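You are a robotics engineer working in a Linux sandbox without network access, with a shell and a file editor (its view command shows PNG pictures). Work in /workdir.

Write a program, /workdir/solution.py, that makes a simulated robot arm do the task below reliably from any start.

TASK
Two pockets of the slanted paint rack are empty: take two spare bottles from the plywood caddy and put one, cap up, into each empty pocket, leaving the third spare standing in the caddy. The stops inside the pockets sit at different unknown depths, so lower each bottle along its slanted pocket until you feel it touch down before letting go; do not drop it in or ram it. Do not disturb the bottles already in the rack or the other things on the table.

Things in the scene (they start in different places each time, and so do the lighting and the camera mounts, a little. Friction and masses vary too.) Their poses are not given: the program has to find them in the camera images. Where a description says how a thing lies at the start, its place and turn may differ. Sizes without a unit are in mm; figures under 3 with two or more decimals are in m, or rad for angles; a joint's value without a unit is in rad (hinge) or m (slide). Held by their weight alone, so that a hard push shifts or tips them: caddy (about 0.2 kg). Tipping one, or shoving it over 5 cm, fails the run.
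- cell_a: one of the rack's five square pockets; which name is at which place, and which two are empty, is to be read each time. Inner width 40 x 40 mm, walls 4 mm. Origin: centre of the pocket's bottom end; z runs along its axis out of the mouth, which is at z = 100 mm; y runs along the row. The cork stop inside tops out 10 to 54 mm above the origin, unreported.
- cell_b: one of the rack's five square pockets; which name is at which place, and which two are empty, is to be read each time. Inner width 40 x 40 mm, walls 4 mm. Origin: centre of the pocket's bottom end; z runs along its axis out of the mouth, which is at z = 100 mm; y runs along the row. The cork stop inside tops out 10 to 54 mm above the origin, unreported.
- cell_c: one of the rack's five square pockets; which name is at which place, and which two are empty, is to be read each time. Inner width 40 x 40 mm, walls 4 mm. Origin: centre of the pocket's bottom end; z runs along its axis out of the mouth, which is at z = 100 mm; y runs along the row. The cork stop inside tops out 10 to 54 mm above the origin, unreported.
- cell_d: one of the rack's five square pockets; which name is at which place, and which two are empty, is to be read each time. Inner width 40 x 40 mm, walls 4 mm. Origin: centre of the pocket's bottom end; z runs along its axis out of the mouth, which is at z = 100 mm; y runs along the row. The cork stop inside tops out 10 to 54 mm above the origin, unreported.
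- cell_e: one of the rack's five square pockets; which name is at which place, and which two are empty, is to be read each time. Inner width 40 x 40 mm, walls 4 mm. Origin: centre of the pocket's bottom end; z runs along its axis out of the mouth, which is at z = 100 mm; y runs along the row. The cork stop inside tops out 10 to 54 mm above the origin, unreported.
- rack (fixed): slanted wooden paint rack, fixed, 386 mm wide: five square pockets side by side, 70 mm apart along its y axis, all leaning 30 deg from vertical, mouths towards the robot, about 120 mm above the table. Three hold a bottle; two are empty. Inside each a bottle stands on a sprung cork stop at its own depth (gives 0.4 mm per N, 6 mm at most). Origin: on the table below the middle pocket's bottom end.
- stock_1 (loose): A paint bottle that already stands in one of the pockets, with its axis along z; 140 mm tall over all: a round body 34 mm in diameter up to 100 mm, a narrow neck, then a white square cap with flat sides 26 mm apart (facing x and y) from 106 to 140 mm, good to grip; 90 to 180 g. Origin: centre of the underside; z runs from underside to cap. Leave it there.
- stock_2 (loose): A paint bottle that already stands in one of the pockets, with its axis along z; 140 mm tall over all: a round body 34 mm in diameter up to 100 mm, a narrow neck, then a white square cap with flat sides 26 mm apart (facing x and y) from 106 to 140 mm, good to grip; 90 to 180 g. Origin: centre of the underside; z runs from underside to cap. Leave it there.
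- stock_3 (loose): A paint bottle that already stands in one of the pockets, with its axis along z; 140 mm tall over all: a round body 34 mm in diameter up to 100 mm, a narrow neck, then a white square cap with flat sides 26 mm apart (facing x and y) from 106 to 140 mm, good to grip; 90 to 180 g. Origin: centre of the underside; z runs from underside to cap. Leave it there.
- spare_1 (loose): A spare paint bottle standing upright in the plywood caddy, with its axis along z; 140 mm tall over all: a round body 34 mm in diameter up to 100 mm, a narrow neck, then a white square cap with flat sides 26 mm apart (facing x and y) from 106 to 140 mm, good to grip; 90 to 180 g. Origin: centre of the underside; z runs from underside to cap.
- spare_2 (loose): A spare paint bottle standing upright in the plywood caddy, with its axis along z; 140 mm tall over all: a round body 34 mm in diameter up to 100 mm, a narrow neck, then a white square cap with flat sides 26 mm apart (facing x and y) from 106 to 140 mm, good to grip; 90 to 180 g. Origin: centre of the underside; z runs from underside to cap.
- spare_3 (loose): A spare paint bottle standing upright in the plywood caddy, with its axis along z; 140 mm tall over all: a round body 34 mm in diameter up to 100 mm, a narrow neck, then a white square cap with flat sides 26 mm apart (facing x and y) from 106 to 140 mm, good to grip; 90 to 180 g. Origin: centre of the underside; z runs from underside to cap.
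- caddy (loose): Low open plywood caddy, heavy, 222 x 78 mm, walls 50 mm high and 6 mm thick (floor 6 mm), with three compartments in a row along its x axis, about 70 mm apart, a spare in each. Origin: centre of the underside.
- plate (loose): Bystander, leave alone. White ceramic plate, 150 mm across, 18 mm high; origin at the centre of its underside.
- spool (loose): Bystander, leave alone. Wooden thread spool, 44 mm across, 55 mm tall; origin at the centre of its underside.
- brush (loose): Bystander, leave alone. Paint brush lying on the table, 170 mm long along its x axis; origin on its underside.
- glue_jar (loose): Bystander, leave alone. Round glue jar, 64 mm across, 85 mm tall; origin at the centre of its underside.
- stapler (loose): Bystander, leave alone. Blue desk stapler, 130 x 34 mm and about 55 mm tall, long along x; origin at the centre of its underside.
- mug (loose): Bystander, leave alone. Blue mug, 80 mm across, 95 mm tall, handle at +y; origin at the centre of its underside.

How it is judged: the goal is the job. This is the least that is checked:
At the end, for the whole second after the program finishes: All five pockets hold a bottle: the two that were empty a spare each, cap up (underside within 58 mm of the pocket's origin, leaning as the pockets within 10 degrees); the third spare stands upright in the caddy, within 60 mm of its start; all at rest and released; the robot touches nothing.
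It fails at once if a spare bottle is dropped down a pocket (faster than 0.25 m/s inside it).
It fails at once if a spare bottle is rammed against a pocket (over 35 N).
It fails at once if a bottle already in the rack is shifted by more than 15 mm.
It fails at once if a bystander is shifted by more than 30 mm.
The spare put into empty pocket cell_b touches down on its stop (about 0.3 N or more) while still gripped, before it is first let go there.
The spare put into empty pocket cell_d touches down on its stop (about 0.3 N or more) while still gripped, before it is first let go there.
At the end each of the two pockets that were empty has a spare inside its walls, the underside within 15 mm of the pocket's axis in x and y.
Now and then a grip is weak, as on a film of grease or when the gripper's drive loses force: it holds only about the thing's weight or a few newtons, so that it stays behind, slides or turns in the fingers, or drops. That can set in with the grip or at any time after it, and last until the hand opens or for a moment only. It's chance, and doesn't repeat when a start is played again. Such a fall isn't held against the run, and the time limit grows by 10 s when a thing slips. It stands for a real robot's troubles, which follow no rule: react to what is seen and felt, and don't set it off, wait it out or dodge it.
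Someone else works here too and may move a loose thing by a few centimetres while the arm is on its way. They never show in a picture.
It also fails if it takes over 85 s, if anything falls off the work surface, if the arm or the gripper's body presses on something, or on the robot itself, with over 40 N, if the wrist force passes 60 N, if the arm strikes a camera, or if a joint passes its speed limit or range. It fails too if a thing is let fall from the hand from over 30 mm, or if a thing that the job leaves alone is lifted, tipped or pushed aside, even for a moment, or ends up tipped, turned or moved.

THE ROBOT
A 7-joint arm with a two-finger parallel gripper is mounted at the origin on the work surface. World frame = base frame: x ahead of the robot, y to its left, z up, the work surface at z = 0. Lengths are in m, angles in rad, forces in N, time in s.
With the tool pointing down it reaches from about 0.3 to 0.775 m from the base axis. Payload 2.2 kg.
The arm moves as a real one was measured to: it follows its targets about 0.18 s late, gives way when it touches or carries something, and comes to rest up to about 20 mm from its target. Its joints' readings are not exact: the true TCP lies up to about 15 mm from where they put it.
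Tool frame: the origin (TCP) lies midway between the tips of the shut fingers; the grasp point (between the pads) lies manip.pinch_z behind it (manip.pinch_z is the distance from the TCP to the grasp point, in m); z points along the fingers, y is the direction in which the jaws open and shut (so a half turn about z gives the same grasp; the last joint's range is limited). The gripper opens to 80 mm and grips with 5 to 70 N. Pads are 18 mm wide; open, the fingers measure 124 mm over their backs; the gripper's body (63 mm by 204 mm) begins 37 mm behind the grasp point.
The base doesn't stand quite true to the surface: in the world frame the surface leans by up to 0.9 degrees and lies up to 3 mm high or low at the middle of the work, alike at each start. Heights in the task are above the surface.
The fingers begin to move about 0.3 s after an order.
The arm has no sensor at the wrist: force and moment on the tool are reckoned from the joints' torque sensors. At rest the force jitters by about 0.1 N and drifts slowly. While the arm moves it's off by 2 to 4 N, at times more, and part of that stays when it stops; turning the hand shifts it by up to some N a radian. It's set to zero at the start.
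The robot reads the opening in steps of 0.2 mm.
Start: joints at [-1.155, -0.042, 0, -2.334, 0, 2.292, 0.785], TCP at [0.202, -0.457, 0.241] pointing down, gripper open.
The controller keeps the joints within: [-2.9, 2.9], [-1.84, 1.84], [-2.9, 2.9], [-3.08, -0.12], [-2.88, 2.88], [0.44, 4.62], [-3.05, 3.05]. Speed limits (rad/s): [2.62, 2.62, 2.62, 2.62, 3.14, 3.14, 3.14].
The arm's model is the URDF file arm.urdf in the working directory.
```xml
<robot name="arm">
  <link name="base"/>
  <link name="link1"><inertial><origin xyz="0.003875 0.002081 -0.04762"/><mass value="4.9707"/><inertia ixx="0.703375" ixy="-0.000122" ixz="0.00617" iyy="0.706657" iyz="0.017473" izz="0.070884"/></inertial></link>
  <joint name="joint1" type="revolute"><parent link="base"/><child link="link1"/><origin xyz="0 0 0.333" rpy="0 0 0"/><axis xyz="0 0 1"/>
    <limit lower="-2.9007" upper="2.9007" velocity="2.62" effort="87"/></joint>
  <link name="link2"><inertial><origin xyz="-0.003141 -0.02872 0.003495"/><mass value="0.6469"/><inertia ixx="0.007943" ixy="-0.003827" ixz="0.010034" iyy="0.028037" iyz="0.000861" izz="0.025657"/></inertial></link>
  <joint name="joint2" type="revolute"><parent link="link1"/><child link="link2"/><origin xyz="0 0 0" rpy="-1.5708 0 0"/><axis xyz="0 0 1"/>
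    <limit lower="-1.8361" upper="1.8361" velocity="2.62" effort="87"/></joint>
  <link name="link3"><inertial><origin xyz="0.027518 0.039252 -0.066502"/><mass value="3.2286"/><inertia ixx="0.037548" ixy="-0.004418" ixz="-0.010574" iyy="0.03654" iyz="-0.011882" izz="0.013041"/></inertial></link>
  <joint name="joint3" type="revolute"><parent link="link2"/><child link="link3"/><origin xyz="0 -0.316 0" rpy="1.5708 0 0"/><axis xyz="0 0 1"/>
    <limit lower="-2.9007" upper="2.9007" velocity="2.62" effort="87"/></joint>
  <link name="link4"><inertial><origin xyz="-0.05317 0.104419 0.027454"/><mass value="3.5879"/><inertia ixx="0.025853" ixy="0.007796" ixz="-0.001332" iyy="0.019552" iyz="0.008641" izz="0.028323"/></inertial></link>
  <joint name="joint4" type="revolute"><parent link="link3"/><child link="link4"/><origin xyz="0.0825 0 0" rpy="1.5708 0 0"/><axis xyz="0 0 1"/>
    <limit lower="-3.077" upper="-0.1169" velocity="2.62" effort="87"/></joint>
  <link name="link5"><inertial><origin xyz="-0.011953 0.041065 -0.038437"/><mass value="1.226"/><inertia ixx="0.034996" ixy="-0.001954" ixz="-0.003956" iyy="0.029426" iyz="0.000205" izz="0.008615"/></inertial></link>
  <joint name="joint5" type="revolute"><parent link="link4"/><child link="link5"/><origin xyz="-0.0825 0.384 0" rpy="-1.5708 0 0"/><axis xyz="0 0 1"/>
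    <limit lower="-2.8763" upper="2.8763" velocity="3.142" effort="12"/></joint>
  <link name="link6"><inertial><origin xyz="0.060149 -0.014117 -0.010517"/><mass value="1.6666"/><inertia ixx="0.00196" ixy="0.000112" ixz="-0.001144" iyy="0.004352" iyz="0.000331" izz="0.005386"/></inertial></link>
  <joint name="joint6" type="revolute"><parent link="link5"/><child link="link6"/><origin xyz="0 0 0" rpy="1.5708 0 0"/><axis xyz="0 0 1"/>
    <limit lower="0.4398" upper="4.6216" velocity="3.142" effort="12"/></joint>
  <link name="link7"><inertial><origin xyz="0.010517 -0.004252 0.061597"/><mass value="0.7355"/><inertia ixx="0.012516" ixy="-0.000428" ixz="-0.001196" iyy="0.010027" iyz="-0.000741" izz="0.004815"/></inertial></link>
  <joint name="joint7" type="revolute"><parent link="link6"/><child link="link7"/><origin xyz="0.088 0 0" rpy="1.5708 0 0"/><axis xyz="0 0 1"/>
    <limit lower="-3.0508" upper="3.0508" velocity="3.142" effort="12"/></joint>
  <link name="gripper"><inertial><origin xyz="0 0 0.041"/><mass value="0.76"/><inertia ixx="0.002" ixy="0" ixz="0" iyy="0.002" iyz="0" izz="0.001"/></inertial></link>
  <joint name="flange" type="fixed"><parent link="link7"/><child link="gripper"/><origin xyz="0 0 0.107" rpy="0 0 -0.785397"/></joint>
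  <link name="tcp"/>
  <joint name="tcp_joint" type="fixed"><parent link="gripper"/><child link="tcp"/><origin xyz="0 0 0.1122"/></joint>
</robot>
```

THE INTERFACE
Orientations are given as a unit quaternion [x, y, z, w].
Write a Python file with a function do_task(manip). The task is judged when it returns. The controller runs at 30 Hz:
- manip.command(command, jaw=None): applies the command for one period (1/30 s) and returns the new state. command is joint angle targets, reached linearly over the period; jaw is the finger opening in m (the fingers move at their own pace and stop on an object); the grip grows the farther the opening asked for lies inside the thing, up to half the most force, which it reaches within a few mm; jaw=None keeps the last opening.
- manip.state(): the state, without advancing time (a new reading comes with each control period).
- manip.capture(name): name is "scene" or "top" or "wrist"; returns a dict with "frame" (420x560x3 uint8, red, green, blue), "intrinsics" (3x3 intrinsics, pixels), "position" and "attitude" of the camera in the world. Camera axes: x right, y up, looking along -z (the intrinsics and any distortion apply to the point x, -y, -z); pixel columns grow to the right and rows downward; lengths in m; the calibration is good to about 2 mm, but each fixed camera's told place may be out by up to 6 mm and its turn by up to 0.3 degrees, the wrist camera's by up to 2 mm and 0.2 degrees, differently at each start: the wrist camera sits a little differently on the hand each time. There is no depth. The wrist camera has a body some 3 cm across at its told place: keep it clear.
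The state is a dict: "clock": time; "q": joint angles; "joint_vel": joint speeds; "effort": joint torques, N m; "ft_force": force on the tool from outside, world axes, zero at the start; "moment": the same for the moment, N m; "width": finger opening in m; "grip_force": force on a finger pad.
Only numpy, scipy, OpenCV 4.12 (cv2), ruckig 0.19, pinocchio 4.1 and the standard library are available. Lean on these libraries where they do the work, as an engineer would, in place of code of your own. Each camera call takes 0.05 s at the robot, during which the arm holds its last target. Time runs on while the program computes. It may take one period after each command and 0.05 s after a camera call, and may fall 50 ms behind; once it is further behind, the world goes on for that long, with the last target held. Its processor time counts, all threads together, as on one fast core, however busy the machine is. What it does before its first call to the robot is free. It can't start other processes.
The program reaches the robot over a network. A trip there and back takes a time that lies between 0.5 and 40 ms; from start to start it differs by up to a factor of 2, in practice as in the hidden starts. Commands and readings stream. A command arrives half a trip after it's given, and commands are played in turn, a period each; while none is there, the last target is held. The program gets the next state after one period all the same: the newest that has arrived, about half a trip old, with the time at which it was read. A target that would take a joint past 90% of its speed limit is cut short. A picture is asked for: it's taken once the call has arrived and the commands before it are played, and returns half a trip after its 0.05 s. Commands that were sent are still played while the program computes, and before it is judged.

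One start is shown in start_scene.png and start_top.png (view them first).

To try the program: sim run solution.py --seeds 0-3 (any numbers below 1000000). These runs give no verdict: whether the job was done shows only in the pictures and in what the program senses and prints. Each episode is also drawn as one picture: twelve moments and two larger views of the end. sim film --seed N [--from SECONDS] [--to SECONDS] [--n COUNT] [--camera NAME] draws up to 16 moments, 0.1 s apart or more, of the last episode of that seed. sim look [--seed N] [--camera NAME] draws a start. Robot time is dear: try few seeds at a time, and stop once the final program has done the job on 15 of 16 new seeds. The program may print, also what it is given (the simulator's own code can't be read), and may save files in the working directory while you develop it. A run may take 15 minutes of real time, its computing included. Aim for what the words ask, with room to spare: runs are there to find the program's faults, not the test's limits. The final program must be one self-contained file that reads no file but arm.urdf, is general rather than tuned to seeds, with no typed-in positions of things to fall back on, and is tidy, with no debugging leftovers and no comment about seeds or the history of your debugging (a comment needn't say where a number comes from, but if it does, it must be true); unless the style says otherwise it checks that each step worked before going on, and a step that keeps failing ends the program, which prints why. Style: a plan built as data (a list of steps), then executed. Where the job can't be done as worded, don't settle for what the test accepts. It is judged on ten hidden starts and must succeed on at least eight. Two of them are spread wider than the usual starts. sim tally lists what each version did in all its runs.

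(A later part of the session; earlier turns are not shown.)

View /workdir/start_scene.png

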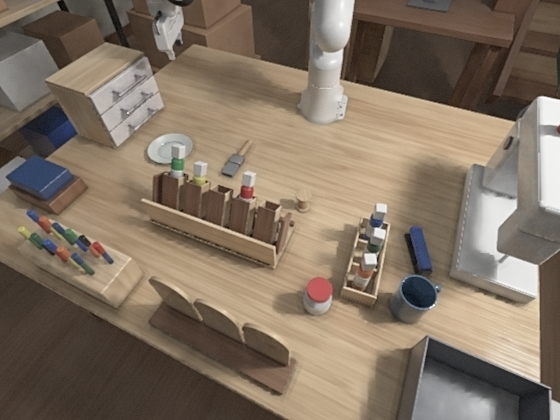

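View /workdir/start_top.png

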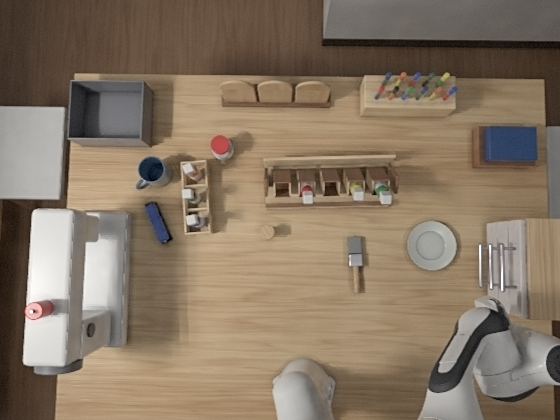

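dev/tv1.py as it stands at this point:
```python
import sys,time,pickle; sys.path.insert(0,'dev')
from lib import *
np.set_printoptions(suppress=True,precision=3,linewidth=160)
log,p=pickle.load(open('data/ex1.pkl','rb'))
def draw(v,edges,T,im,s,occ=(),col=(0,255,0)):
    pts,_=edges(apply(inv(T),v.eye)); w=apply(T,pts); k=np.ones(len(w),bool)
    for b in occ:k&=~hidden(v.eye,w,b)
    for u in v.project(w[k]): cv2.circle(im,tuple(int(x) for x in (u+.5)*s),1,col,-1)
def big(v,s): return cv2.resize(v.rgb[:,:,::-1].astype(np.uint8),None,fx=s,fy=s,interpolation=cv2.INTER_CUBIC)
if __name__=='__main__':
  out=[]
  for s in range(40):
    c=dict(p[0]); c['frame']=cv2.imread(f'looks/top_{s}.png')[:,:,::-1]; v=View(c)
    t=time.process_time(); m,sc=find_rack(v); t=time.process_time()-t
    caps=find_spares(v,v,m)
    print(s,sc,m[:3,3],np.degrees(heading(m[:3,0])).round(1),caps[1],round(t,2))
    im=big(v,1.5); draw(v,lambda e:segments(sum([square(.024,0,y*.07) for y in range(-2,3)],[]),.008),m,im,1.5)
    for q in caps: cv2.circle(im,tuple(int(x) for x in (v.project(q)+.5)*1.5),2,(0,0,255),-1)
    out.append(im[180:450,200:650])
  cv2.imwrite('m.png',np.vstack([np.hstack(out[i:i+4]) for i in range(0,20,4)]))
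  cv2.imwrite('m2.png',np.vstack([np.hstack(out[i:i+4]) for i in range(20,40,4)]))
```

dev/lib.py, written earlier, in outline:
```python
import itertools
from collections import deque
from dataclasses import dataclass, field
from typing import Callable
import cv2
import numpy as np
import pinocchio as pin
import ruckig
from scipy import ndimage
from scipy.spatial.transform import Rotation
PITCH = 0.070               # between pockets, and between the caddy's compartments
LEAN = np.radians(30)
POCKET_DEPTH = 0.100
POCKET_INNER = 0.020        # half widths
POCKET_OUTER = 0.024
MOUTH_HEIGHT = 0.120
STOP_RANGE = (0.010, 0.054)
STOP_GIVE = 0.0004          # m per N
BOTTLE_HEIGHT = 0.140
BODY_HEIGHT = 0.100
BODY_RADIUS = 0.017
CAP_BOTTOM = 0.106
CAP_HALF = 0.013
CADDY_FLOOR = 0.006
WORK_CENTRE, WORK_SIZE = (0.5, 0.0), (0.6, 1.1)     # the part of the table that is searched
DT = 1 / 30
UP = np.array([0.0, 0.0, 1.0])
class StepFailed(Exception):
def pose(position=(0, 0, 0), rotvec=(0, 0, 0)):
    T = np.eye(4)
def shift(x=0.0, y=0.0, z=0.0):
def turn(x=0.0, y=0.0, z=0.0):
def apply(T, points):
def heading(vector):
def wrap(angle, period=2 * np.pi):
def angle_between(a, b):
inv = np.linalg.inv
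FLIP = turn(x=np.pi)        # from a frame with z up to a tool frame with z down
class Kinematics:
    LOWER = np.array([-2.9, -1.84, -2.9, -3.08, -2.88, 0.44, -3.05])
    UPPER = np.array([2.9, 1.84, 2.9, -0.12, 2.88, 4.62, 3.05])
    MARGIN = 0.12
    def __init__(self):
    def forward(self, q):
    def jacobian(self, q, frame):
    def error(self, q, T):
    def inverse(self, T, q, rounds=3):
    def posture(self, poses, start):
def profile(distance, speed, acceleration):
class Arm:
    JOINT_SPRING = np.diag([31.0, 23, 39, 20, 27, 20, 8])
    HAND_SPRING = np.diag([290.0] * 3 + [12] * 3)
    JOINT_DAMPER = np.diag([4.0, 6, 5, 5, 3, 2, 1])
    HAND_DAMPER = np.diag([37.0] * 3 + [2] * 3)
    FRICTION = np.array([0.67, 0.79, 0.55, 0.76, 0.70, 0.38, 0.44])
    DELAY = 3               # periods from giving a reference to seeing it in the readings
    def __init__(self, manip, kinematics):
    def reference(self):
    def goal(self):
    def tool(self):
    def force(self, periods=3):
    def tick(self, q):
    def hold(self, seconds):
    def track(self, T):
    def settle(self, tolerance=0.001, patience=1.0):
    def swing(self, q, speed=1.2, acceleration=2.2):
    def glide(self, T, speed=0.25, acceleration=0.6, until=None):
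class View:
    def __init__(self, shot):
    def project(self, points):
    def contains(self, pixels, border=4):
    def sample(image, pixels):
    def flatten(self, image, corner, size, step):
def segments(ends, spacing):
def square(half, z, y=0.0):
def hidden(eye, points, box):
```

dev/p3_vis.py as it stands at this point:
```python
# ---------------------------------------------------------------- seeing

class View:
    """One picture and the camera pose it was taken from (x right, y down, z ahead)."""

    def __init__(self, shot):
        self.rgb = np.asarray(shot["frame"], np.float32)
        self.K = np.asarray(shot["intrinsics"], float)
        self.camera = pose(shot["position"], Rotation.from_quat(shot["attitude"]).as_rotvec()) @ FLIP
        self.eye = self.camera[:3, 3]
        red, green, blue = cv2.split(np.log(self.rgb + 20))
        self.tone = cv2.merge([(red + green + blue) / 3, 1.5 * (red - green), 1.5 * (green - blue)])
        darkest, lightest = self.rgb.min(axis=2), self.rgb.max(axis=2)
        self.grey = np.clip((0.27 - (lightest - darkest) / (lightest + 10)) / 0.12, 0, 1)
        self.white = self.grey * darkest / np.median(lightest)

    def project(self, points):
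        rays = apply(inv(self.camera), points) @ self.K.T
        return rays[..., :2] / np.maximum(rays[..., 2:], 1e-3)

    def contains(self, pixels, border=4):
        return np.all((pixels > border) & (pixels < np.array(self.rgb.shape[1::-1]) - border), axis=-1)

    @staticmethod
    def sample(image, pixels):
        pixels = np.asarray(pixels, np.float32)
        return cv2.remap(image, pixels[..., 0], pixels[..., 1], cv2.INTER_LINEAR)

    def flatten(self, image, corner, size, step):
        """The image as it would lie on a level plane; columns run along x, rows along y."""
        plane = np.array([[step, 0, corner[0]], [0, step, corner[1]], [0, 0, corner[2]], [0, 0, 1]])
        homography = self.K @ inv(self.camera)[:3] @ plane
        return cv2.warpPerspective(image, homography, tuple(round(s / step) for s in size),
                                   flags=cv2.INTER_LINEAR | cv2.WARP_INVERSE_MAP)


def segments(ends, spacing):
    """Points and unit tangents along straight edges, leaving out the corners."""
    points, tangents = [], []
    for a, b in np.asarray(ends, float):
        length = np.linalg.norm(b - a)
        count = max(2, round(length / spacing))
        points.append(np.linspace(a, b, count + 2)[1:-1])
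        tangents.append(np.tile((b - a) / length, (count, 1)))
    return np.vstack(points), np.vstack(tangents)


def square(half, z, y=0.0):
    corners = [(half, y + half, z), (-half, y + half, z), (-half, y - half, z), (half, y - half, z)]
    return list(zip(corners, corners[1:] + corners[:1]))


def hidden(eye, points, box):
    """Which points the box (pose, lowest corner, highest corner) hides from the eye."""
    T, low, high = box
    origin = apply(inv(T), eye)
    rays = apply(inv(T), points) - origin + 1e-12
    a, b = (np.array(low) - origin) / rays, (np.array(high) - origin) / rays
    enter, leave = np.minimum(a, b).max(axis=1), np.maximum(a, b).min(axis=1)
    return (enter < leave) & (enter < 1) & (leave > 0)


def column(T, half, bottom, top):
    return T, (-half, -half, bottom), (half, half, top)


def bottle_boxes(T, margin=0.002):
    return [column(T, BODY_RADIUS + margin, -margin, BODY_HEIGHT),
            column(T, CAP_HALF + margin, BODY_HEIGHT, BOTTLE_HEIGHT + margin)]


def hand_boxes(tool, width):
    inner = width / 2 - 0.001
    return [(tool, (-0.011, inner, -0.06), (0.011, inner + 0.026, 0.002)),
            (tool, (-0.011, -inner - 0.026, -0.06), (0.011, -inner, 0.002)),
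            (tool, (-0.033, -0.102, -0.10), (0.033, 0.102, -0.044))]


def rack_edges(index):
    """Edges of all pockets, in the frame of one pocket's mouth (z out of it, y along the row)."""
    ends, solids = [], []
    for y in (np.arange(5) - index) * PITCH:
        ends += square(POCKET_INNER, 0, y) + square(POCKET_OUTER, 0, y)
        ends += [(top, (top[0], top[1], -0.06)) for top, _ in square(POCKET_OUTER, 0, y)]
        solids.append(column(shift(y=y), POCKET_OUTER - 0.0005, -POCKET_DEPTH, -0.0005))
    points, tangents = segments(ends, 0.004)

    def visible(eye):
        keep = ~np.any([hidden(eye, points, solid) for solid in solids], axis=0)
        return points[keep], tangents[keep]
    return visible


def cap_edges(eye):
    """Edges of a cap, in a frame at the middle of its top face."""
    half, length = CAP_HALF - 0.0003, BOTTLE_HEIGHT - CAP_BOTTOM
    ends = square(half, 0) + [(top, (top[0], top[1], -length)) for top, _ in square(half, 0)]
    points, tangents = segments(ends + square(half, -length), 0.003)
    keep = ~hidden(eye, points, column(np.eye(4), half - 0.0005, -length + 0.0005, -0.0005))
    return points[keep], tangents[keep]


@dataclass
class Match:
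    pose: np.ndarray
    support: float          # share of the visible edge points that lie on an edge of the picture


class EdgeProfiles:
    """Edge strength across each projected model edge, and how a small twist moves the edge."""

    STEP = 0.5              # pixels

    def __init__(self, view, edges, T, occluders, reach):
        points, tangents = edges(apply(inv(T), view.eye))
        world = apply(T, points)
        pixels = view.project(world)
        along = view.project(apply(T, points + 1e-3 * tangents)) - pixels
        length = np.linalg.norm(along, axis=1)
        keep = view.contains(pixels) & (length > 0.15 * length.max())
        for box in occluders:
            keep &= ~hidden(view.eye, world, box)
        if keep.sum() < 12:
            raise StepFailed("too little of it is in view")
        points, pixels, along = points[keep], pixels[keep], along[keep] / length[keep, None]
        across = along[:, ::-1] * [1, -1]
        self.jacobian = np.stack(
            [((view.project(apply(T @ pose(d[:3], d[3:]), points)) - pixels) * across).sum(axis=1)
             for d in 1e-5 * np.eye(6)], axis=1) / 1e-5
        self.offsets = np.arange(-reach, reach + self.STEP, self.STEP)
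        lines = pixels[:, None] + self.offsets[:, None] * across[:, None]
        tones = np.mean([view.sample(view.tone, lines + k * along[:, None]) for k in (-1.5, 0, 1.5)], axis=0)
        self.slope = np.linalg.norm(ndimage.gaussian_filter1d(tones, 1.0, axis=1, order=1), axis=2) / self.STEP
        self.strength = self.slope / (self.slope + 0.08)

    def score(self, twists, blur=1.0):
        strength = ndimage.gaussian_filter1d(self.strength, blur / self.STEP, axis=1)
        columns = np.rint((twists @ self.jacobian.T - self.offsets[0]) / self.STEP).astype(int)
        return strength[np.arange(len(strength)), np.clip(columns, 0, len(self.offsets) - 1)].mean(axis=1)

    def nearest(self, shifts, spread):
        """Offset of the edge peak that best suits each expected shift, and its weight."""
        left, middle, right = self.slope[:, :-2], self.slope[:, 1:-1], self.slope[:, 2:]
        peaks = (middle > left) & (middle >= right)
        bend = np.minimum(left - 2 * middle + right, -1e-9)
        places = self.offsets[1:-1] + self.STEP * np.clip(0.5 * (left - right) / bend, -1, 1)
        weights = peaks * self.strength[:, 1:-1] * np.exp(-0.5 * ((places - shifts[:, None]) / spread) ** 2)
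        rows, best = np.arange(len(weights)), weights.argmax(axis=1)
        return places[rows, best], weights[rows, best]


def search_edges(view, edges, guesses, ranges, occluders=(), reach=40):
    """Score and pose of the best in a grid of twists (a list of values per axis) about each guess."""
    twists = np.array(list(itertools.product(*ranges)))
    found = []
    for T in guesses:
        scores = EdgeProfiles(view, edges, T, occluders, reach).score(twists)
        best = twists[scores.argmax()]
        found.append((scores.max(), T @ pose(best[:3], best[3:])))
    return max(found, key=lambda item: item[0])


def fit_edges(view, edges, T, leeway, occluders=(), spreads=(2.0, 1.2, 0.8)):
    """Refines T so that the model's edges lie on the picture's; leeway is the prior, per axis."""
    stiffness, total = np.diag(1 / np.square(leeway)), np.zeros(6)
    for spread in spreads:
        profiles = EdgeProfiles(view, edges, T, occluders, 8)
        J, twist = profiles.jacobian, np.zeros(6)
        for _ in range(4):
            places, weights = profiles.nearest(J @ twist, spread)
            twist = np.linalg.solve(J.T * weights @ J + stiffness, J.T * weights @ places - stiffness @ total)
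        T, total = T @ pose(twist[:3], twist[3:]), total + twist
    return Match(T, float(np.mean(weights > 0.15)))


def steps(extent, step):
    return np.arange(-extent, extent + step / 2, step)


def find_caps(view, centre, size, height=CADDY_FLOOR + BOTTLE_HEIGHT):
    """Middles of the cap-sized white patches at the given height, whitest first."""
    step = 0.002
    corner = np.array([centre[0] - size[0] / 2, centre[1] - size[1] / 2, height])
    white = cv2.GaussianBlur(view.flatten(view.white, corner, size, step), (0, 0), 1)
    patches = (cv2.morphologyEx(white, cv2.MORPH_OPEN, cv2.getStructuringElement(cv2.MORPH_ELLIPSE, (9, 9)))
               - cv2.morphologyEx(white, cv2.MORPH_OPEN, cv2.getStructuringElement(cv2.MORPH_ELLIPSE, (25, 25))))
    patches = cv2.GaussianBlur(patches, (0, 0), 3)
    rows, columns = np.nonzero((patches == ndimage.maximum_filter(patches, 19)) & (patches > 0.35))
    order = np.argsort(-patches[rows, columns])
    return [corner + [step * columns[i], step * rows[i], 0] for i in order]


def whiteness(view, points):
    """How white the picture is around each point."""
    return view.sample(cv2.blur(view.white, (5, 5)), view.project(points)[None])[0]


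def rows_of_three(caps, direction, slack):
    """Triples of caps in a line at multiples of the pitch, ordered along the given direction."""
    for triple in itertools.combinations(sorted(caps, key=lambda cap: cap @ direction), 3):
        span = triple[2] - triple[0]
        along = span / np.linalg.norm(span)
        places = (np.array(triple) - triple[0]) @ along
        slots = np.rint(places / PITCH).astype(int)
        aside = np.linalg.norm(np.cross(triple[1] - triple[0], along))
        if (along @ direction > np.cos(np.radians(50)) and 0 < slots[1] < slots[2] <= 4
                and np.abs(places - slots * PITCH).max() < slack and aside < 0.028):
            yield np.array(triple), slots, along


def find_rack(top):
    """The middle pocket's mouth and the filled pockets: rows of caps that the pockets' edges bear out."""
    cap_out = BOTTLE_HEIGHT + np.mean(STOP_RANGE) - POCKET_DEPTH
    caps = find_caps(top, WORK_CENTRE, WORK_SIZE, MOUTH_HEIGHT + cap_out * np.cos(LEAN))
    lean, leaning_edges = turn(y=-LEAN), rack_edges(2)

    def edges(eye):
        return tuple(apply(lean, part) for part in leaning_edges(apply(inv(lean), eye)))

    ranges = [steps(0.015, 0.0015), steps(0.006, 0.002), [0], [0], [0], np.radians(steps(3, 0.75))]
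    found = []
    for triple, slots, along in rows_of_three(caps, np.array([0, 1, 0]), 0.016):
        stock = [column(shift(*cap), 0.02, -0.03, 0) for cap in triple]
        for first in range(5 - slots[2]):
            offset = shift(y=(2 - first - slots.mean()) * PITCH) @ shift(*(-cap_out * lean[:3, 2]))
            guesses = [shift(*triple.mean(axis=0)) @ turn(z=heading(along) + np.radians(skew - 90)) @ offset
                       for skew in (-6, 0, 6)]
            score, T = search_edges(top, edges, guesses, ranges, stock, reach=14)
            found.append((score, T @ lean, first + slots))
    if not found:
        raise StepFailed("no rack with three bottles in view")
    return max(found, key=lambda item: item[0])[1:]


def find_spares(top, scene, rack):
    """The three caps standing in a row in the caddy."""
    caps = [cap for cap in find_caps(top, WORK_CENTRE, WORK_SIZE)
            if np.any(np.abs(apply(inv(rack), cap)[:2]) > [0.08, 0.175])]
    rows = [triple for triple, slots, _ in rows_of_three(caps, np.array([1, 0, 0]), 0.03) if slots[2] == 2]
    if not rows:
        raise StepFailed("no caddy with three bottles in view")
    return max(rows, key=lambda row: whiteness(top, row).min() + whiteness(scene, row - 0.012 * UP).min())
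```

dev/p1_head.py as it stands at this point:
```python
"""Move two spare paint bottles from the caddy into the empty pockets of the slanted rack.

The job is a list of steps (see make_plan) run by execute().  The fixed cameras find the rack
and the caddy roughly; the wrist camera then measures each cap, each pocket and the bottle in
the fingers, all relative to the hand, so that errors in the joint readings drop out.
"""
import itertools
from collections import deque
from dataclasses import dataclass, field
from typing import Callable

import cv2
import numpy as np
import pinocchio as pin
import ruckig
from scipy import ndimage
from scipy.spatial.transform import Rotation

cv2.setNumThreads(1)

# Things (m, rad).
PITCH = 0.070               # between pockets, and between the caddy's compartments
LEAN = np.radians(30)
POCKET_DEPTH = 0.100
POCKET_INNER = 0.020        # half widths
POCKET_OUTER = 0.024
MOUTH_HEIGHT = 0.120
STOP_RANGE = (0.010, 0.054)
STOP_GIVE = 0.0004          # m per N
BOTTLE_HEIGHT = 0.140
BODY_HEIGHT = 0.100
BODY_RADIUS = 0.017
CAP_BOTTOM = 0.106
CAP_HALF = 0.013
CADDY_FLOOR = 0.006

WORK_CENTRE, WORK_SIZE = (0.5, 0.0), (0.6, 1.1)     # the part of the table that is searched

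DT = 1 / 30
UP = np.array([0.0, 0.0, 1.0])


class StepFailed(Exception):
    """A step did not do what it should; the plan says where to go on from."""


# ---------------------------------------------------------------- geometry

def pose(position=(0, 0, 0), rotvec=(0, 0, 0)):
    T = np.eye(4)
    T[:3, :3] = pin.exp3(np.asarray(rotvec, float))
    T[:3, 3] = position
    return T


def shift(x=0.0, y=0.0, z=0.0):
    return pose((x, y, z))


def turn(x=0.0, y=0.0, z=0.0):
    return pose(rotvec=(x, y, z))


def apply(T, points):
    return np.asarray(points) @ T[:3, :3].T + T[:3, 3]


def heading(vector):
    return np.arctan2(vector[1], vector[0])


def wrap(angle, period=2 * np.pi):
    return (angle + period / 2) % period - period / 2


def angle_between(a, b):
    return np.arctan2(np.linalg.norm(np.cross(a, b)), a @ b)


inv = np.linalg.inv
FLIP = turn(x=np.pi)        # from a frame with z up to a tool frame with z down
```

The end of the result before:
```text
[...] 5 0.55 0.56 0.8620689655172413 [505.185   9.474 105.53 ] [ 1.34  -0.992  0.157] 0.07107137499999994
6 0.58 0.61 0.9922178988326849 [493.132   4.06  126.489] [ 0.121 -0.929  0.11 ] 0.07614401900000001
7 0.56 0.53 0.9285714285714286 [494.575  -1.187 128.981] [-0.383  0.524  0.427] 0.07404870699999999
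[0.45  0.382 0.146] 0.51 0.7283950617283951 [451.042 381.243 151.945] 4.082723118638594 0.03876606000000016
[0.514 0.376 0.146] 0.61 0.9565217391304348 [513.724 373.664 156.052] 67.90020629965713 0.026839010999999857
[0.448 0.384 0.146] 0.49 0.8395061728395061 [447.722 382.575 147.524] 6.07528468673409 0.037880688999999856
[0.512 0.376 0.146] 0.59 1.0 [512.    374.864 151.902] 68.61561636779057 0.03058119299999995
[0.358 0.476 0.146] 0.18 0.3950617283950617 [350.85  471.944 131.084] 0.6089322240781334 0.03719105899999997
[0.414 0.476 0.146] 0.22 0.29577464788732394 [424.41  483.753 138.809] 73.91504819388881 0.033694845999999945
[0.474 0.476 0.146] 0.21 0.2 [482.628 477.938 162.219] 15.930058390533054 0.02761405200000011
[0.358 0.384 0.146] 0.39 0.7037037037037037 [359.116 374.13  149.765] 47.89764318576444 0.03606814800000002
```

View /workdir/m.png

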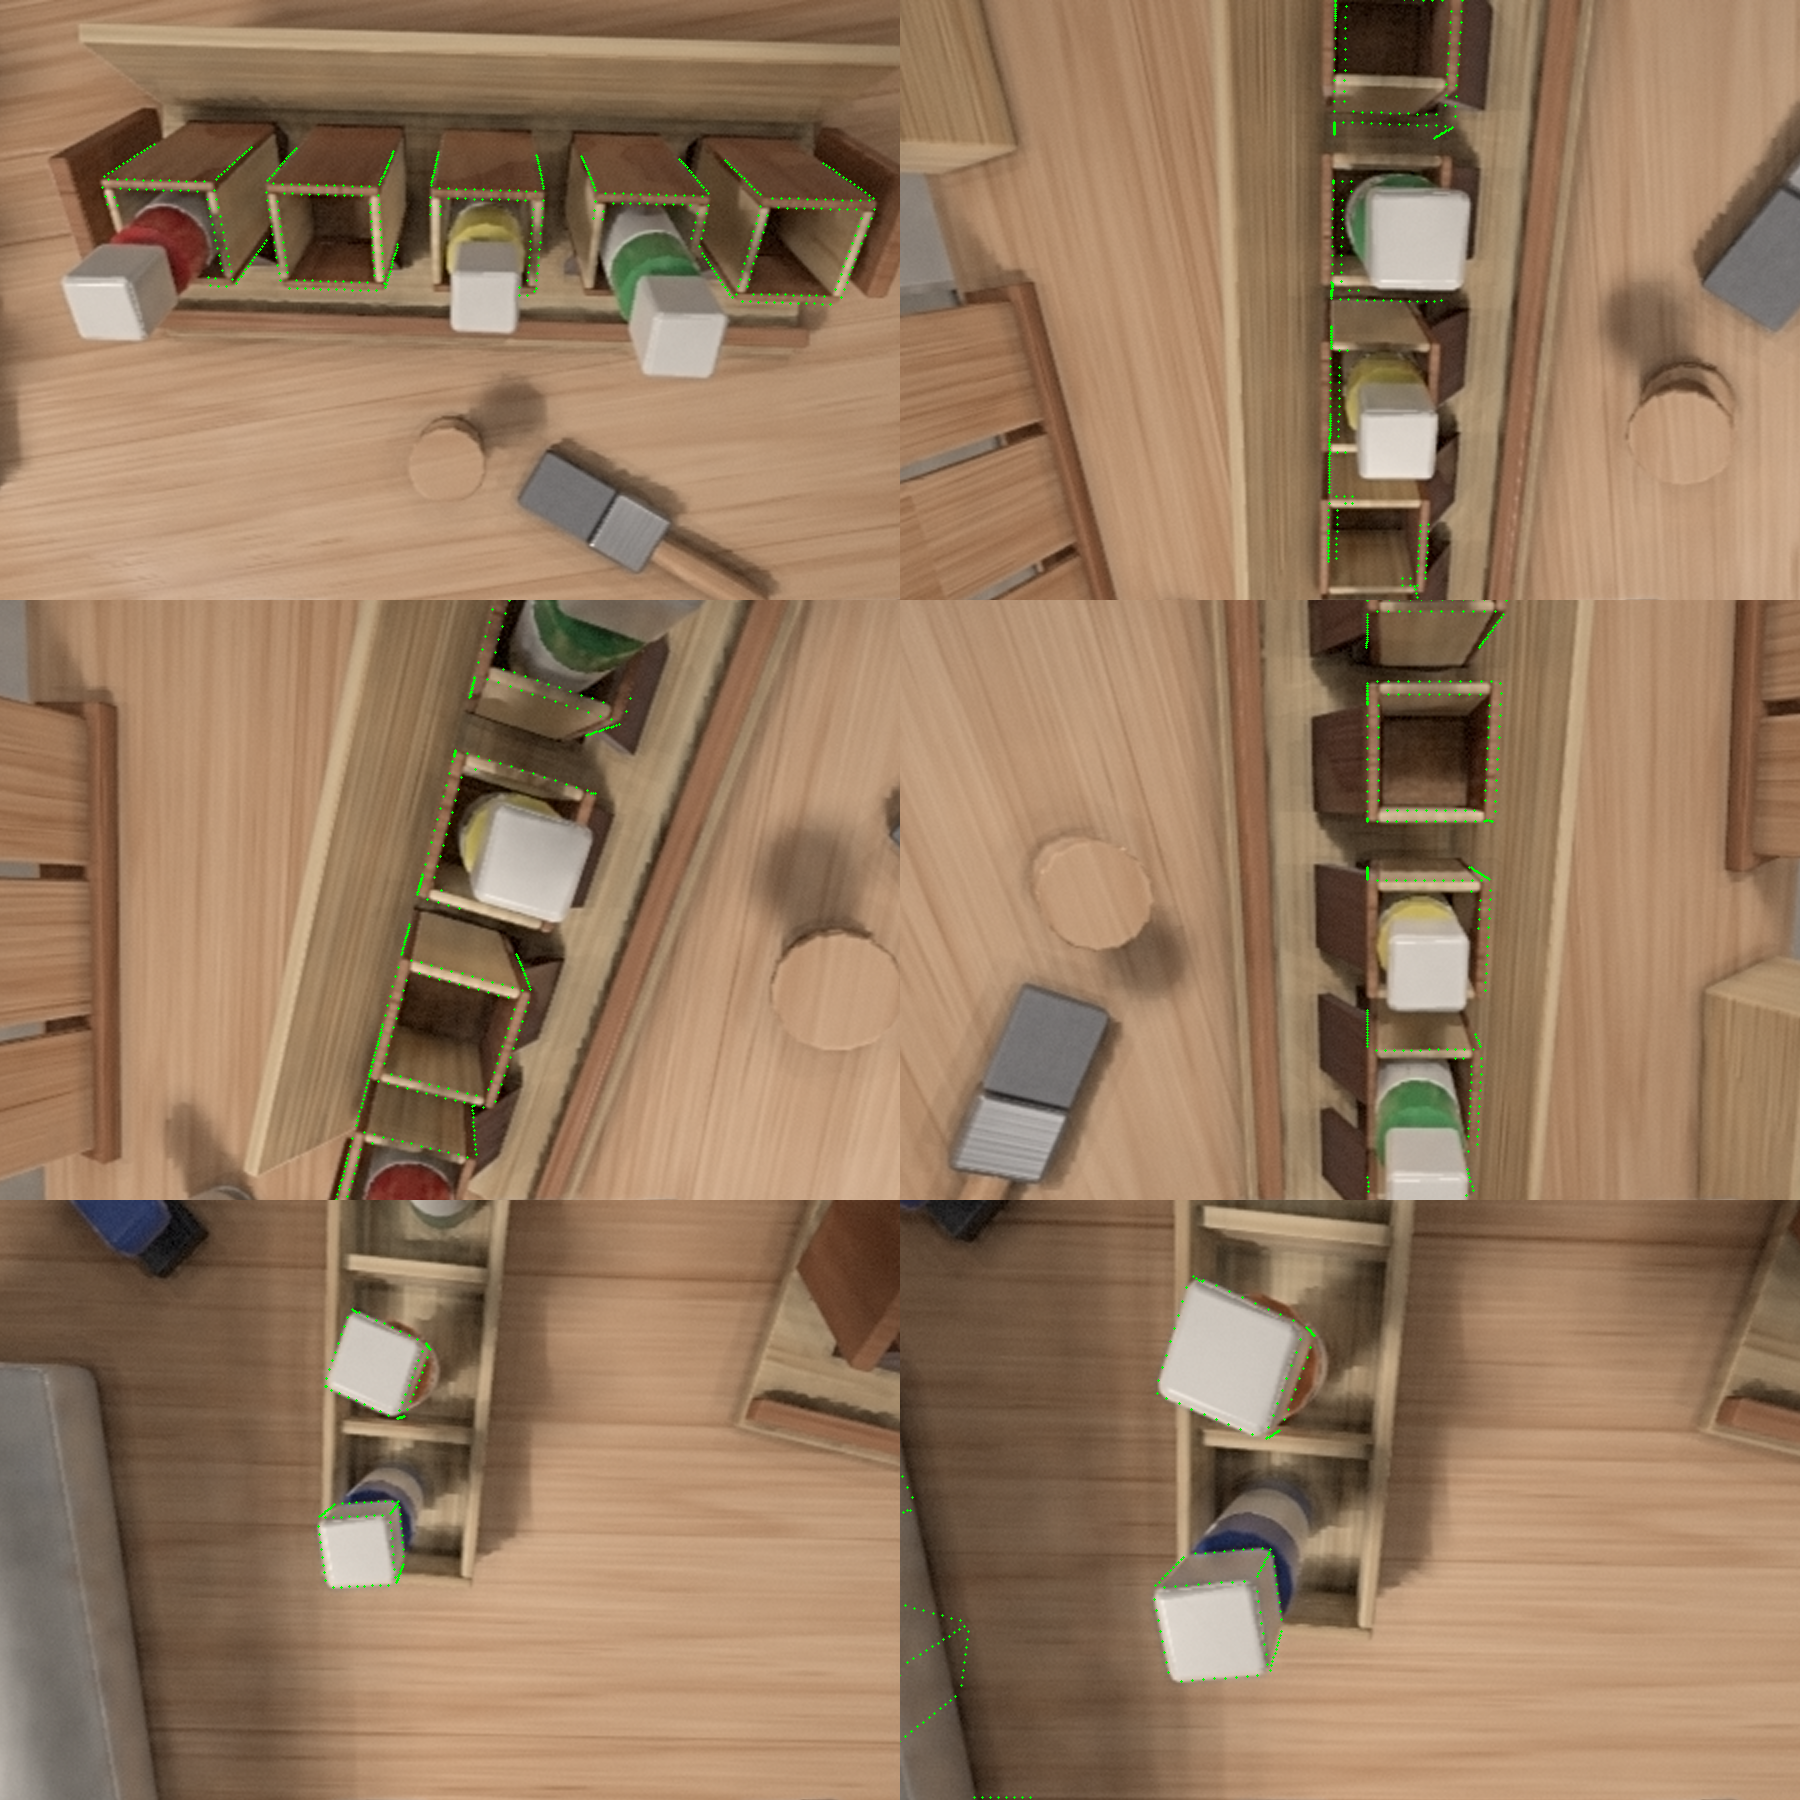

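```bash
cd /workdir; python3 - <<'E'
s=open('dev/p3_vis.py').read()
a=s.index('def rack_edges'); b=s.index('@dataclass\nclass Match')
s=s[:a]+'''# An edge model maps the eye's place to the edge points in sight, their tangents and their polarity:
# 1 where the side left of the tangent is the lighter one, -1 for the right, 0 for either.

def rack_edges(index):
    """Edges of all pockets, in the frame of one pocket's mouth (z out of it, y along the row)."""
    parts, solids = [], []
    for y in (np.arange(5) - index) * PITCH:
        outer = square(POCKET_OUTER, 0, y)
        parts += [segments(square(POCKET_INNER, 0, y), 0.003, -1),
                  segments(outer[0::2], 0.003, 1),
                  segments(outer[1::2], 0.003),
                  segments([(top, (top[0], top[1], -0.06)) for top, _ in outer], 0.012)]
        solids.append(column(shift(y=y), POCKET_OUTER - 0.0005, -POCKET_DEPTH, -0.0005))
    points, tangents, polarity = map(np.concatenate, zip(*parts))

    def in_sight(eye):
        keep = ~np.any([hidden(eye, points, solid) for solid in solids], axis=0)
        return points[keep], tangents[keep], polarity[keep]
    return in_sight


def cap_edges(eye):
    """Outline of a cap, a box with rounded edges, in the frame of its bottle."""
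    low = np.array([-CAP_HALF, -CAP_HALF, CAP_BOTTOM]) + CAP_ROUNDING
    high = np.array([CAP_HALF, CAP_HALF, BOTTLE_HEIGHT]) - CAP_ROUNDING
    corners = np.array(list(itertools.product(*zip(low, high))))
    parts = []
    for a, b in itertools.combinations(corners, 2):
        normal = np.cross(a - eye, b - eye)
        normal *= np.sign(normal @ (a - corners.mean(axis=0))) / np.linalg.norm(normal)
        if np.count_nonzero(a - b) == 1 and np.all((corners - a) @ normal < 1e-9):
            seen_length = np.sin(angle_between(b - a, a - eye))
            parts.append(segments([(a + CAP_ROUNDING * normal, b + CAP_ROUNDING * normal)], 0.002 / seen_length))
    return tuple(map(np.concatenate, zip(*parts)))


'''+s[b:]
s=s.replace('def segments(ends, spacing):','def segments(ends, spacing, polarity=0):').replace('"""Points and unit tangents along','"""Points, unit tangents and polarity along')
s=s.replace("    return np.vstack(points), np.vstack(tangents)\n","    points = np.vstack(points)\n    return points, np.vstack(tangents), np.full(len(points), polarity)\n")
s=s.replace("points, tangents = edges(apply","points, tangents, polarity = edges(apply")
s=s.replace("""        self.slope = np.linalg.norm(ndimage.gaussian_filter1d(tones, 1.0, axis=1, order=1), axis=2) / self.STEP
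        self.strength = self.slope / (self.slope + 0.08)
""","""        slopes = ndimage.gaussian_filter1d(tones, 1.0, axis=1, order=1) / self.STEP
        self.slope = np.linalg.norm(slopes, axis=2) * (slopes[..., 0] * polarity[keep, None] >= 0)
        self.strength = self.slope ** 2 / (self.slope ** 2 + 0.1 ** 2)
""")
s=s.replace("        return tuple(apply(lean, part) for part in leaning_edges(apply(inv(lean), eye)))","        points, tangents, polarity = leaning_edges(apply(inv(lean), eye))\n        return apply(lean, points), apply(lean, tangents), polarity")
s=s.replace("weights > 0.15","weights > 0.1")
s+='''def locate_pocket(view, index, guess, occluders, extent):
    """Pose of a pocket's mouth in a wrist picture, searched up to extent from the guess."""
    edges = rack_edges(index)
    ray = (guess[:3, 3] - view.eye) / np.linalg.norm(guess[:3, 3] - view.eye)
    guesses = [shift(*(d * ray)) @ guess @ turn(z=a)
               for d in steps(extent, 0.006) for a in ((-0.02, 0, 0.02) if extent > 0.01 else (0,))]
    _, T = search_edges(view, edges, guesses, [steps(extent, 0.0012)] * 2 + [[0]] * 4, occluders, 8 + 2000 * extent)
    return fit_edges(view, edges, T, [0.005] * 3 + [0.004, 0.004, 0.01], occluders)


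def locate_upright(view, top, occluders=()):
    """Pose of an upright bottle whose cap's top is near the given point."""
    guesses = [shift(*(top - BOTTLE_HEIGHT * UP)) @ turn(z=yaw) for yaw in np.radians(np.arange(0, 90, 7.5))]
    ranges = [steps(0.010, 0.001)] * 2 + [steps(0.012, 0.006)] + [[0]] * 3
    _, T = search_edges(view, cap_edges, guesses, ranges, occluders)
    return fit_edges(view, cap_edges, T, [0.01, 0.01, 0.01, 1e-4, 1e-4, 0.2], occluders, (3.0, 2.0, 1.2, 0.8))


'''
open('dev/p3_vis.py','w').write(s)
s=open('dev/p1_head.py').read()
s=s.replace("CADDY_FLOOR","CAP_ROUNDING = 0.002\nCADDY_FLOOR")
open('dev/p1_head.py','w').write(s)
s=open('dev/tv1.py').read()
s=s.replace("pts,_=","pts,_,_=")
open('dev/tv1.py','w').write(s)
E
cat dev/p1_head.py dev/p2_arm.py dev/p3_vis.py > dev/lib.py
cat > dev/tv2.py <<'E'
import sys; sys.path.insert(0,'dev')
from tv1 import *
import lib
kin=Kinematics(); rng=np.random.default_rng(0)
top=View(p[0]); scene=View(p[1]); m,filled=find_rack(top); sp=find_spares(top,scene,m); print(m[:3,3])
out=[]
for i in (4,5,6,7):
    v=View(p[i]); tool=kin.forward(p[i]['state']['q']); occ=hand_boxes(tool,p[i]['state']['width'])
    for k in filled: occ+=bottle_boxes(m@shift(y=(k-2)*.07,z=-.06))
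    for r in range(5):
        t=time.process_time()
        M=locate_pocket(v,2,m@pose(rng.uniform(-.01,.01,3),rng.uniform(-.015,.015,3)),occ,.024); d=inv(m)@M.pose
        print(i,round(M.support,2),M.pose[:3,3]*1e3,np.degrees(pin.log3(d[:3,:3])),round(time.process_time()-t,2))
    im=big(v,2); draw(v,rack_edges(2),M.pose,im,2,occ); out.append(im[:600,100:1000])
for r in(.001,.003,.002):
  lib.CAP_ROUNDING=r; print(r)
  for i in (8,9):
    v=View(p[i]); im=big(v,2)
    for c in find_caps(v,sp[1],(.3,.2))[:2]:
        t=time.process_time()
        M=locate_upright(v,c); print(c,round(M.support,2),M.pose[:3,3]*1e3,np.degrees(heading(M.pose[:3,0])).round(1),round(time.process_time()-t,2))
        draw(v,cap_edges,M.pose,im,2)
    if r==.002: out.append(im[:600,100:1000])
cv2.imwrite('m.png',np.vstack([np.hstack(out[i:i+2]) for i in (0,2,4)]))
E
OMP_NUM_THREADS=1 python3 dev/tv2.py
```

View /workdir/m.png

```text
[0.491 0.002 0.12 ]
4 0.94 [494.511  -5.038 127.696] [-0.501  0.042  0.221] 0.61
4 0.93 [494.377  -5.323 128.008] [-0.029  0.096  0.08 ] 0.57
4 0.94 [494.48   -5.094 127.784] [-0.4    0.112  0.188] 0.6
4 0.94 [494.503  -5.079 127.709] [-0.441 -0.129  0.2  ] 0.49
4 0.93 [494.382  -5.336 127.982] [-0.02  -0.058  0.077] 0.58
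5 0.95 [494.377   1.506 128.122] [ 0.297 -0.035  0.307] 0.33
5 0.95 [494.377   1.585 128.108] [-0.19   0.048  0.33 ] 0.33
5 0.95 [494.379   1.453 128.094] [ 0.522 -0.522  0.29 ] 0.34
5 0.95 [494.374   1.614 128.163] [-0.343  0.544  0.326] 0.3
5 0.95 [494.387   1.474 128.074] [ 0.386 -0.523  0.301] 0.31
6 0.96 [493.205   4.054 126.416] [ 0.127 -0.506  0.15 ] 0.32
6 0.97 [492.884   4.205 126.982] [-0.537  0.127  0.145] 0.27
6 0.97 [493.096   4.107 126.61 ] [-0.101  0.096  0.149] 0.32
6 0.96 [493.167   4.08  126.514] [ 0.008 -0.054  0.167] 0.34
6 0.96 [493.44    3.949 125.978] [ 0.594 -0.785  0.153] 0.3
7 0.71 [512.306  -4.928 100.222] [0.637 0.756 0.978] 0.33
7 0.65 [505.195  -0.777 110.427] [0.551 0.067 0.554] 0.33
7 0.66 [511.024  -4.182 102.01 ] [ 0.096 -0.133  0.843] 0.3
7 0.86 [494.716  -1.199 128.751] [-0.672  0.437  0.341] 0.33
7 0.86 [494.686  -1.21  128.816] [-0.616  0.65   0.356] 0.34
0.001
[0.45  0.382 0.146] 0.95 [450.893 381.386  10.947] 6.0 0.05
[0.514 0.376 0.146] 0.96 [513.888 374.28   11.859] 67.9 0.05
[0.448 0.384 0.146] 0.95 [447.789 382.559   7.747] 6.4 0.05
[0.512 0.376 0.146] 1.0 [512.033 375.346   9.742] 68.6 0.05
0.003
[0.45  0.382 0.146] 0.98 [451.993 380.597  16.599] 6.2 0.05
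[0.514 0.376 0.146] 0.97 [513.75  373.93   15.436] 68.0 0.04
[0.448 0.384 0.146] 1.0 [449.42  381.693  12.695] 6.3 0.05
[0.512 0.376 0.146] 1.0 [511.958 375.044  12.513] 68.4 0.05
0.002
[0.45  0.382 0.146] 0.94 [451.418 381.029  13.599] 6.0 0.05
[0.514 0.376 0.146] 0.98 [513.83  374.114  13.655] 67.8 0.05
[0.448 0.384 0.146] 1.0 [448.634 382.108  10.312] 6.4 0.06
[0.512 0.376 0.146] 1.0 [511.991 375.168  11.304] 68.6 0.06
```

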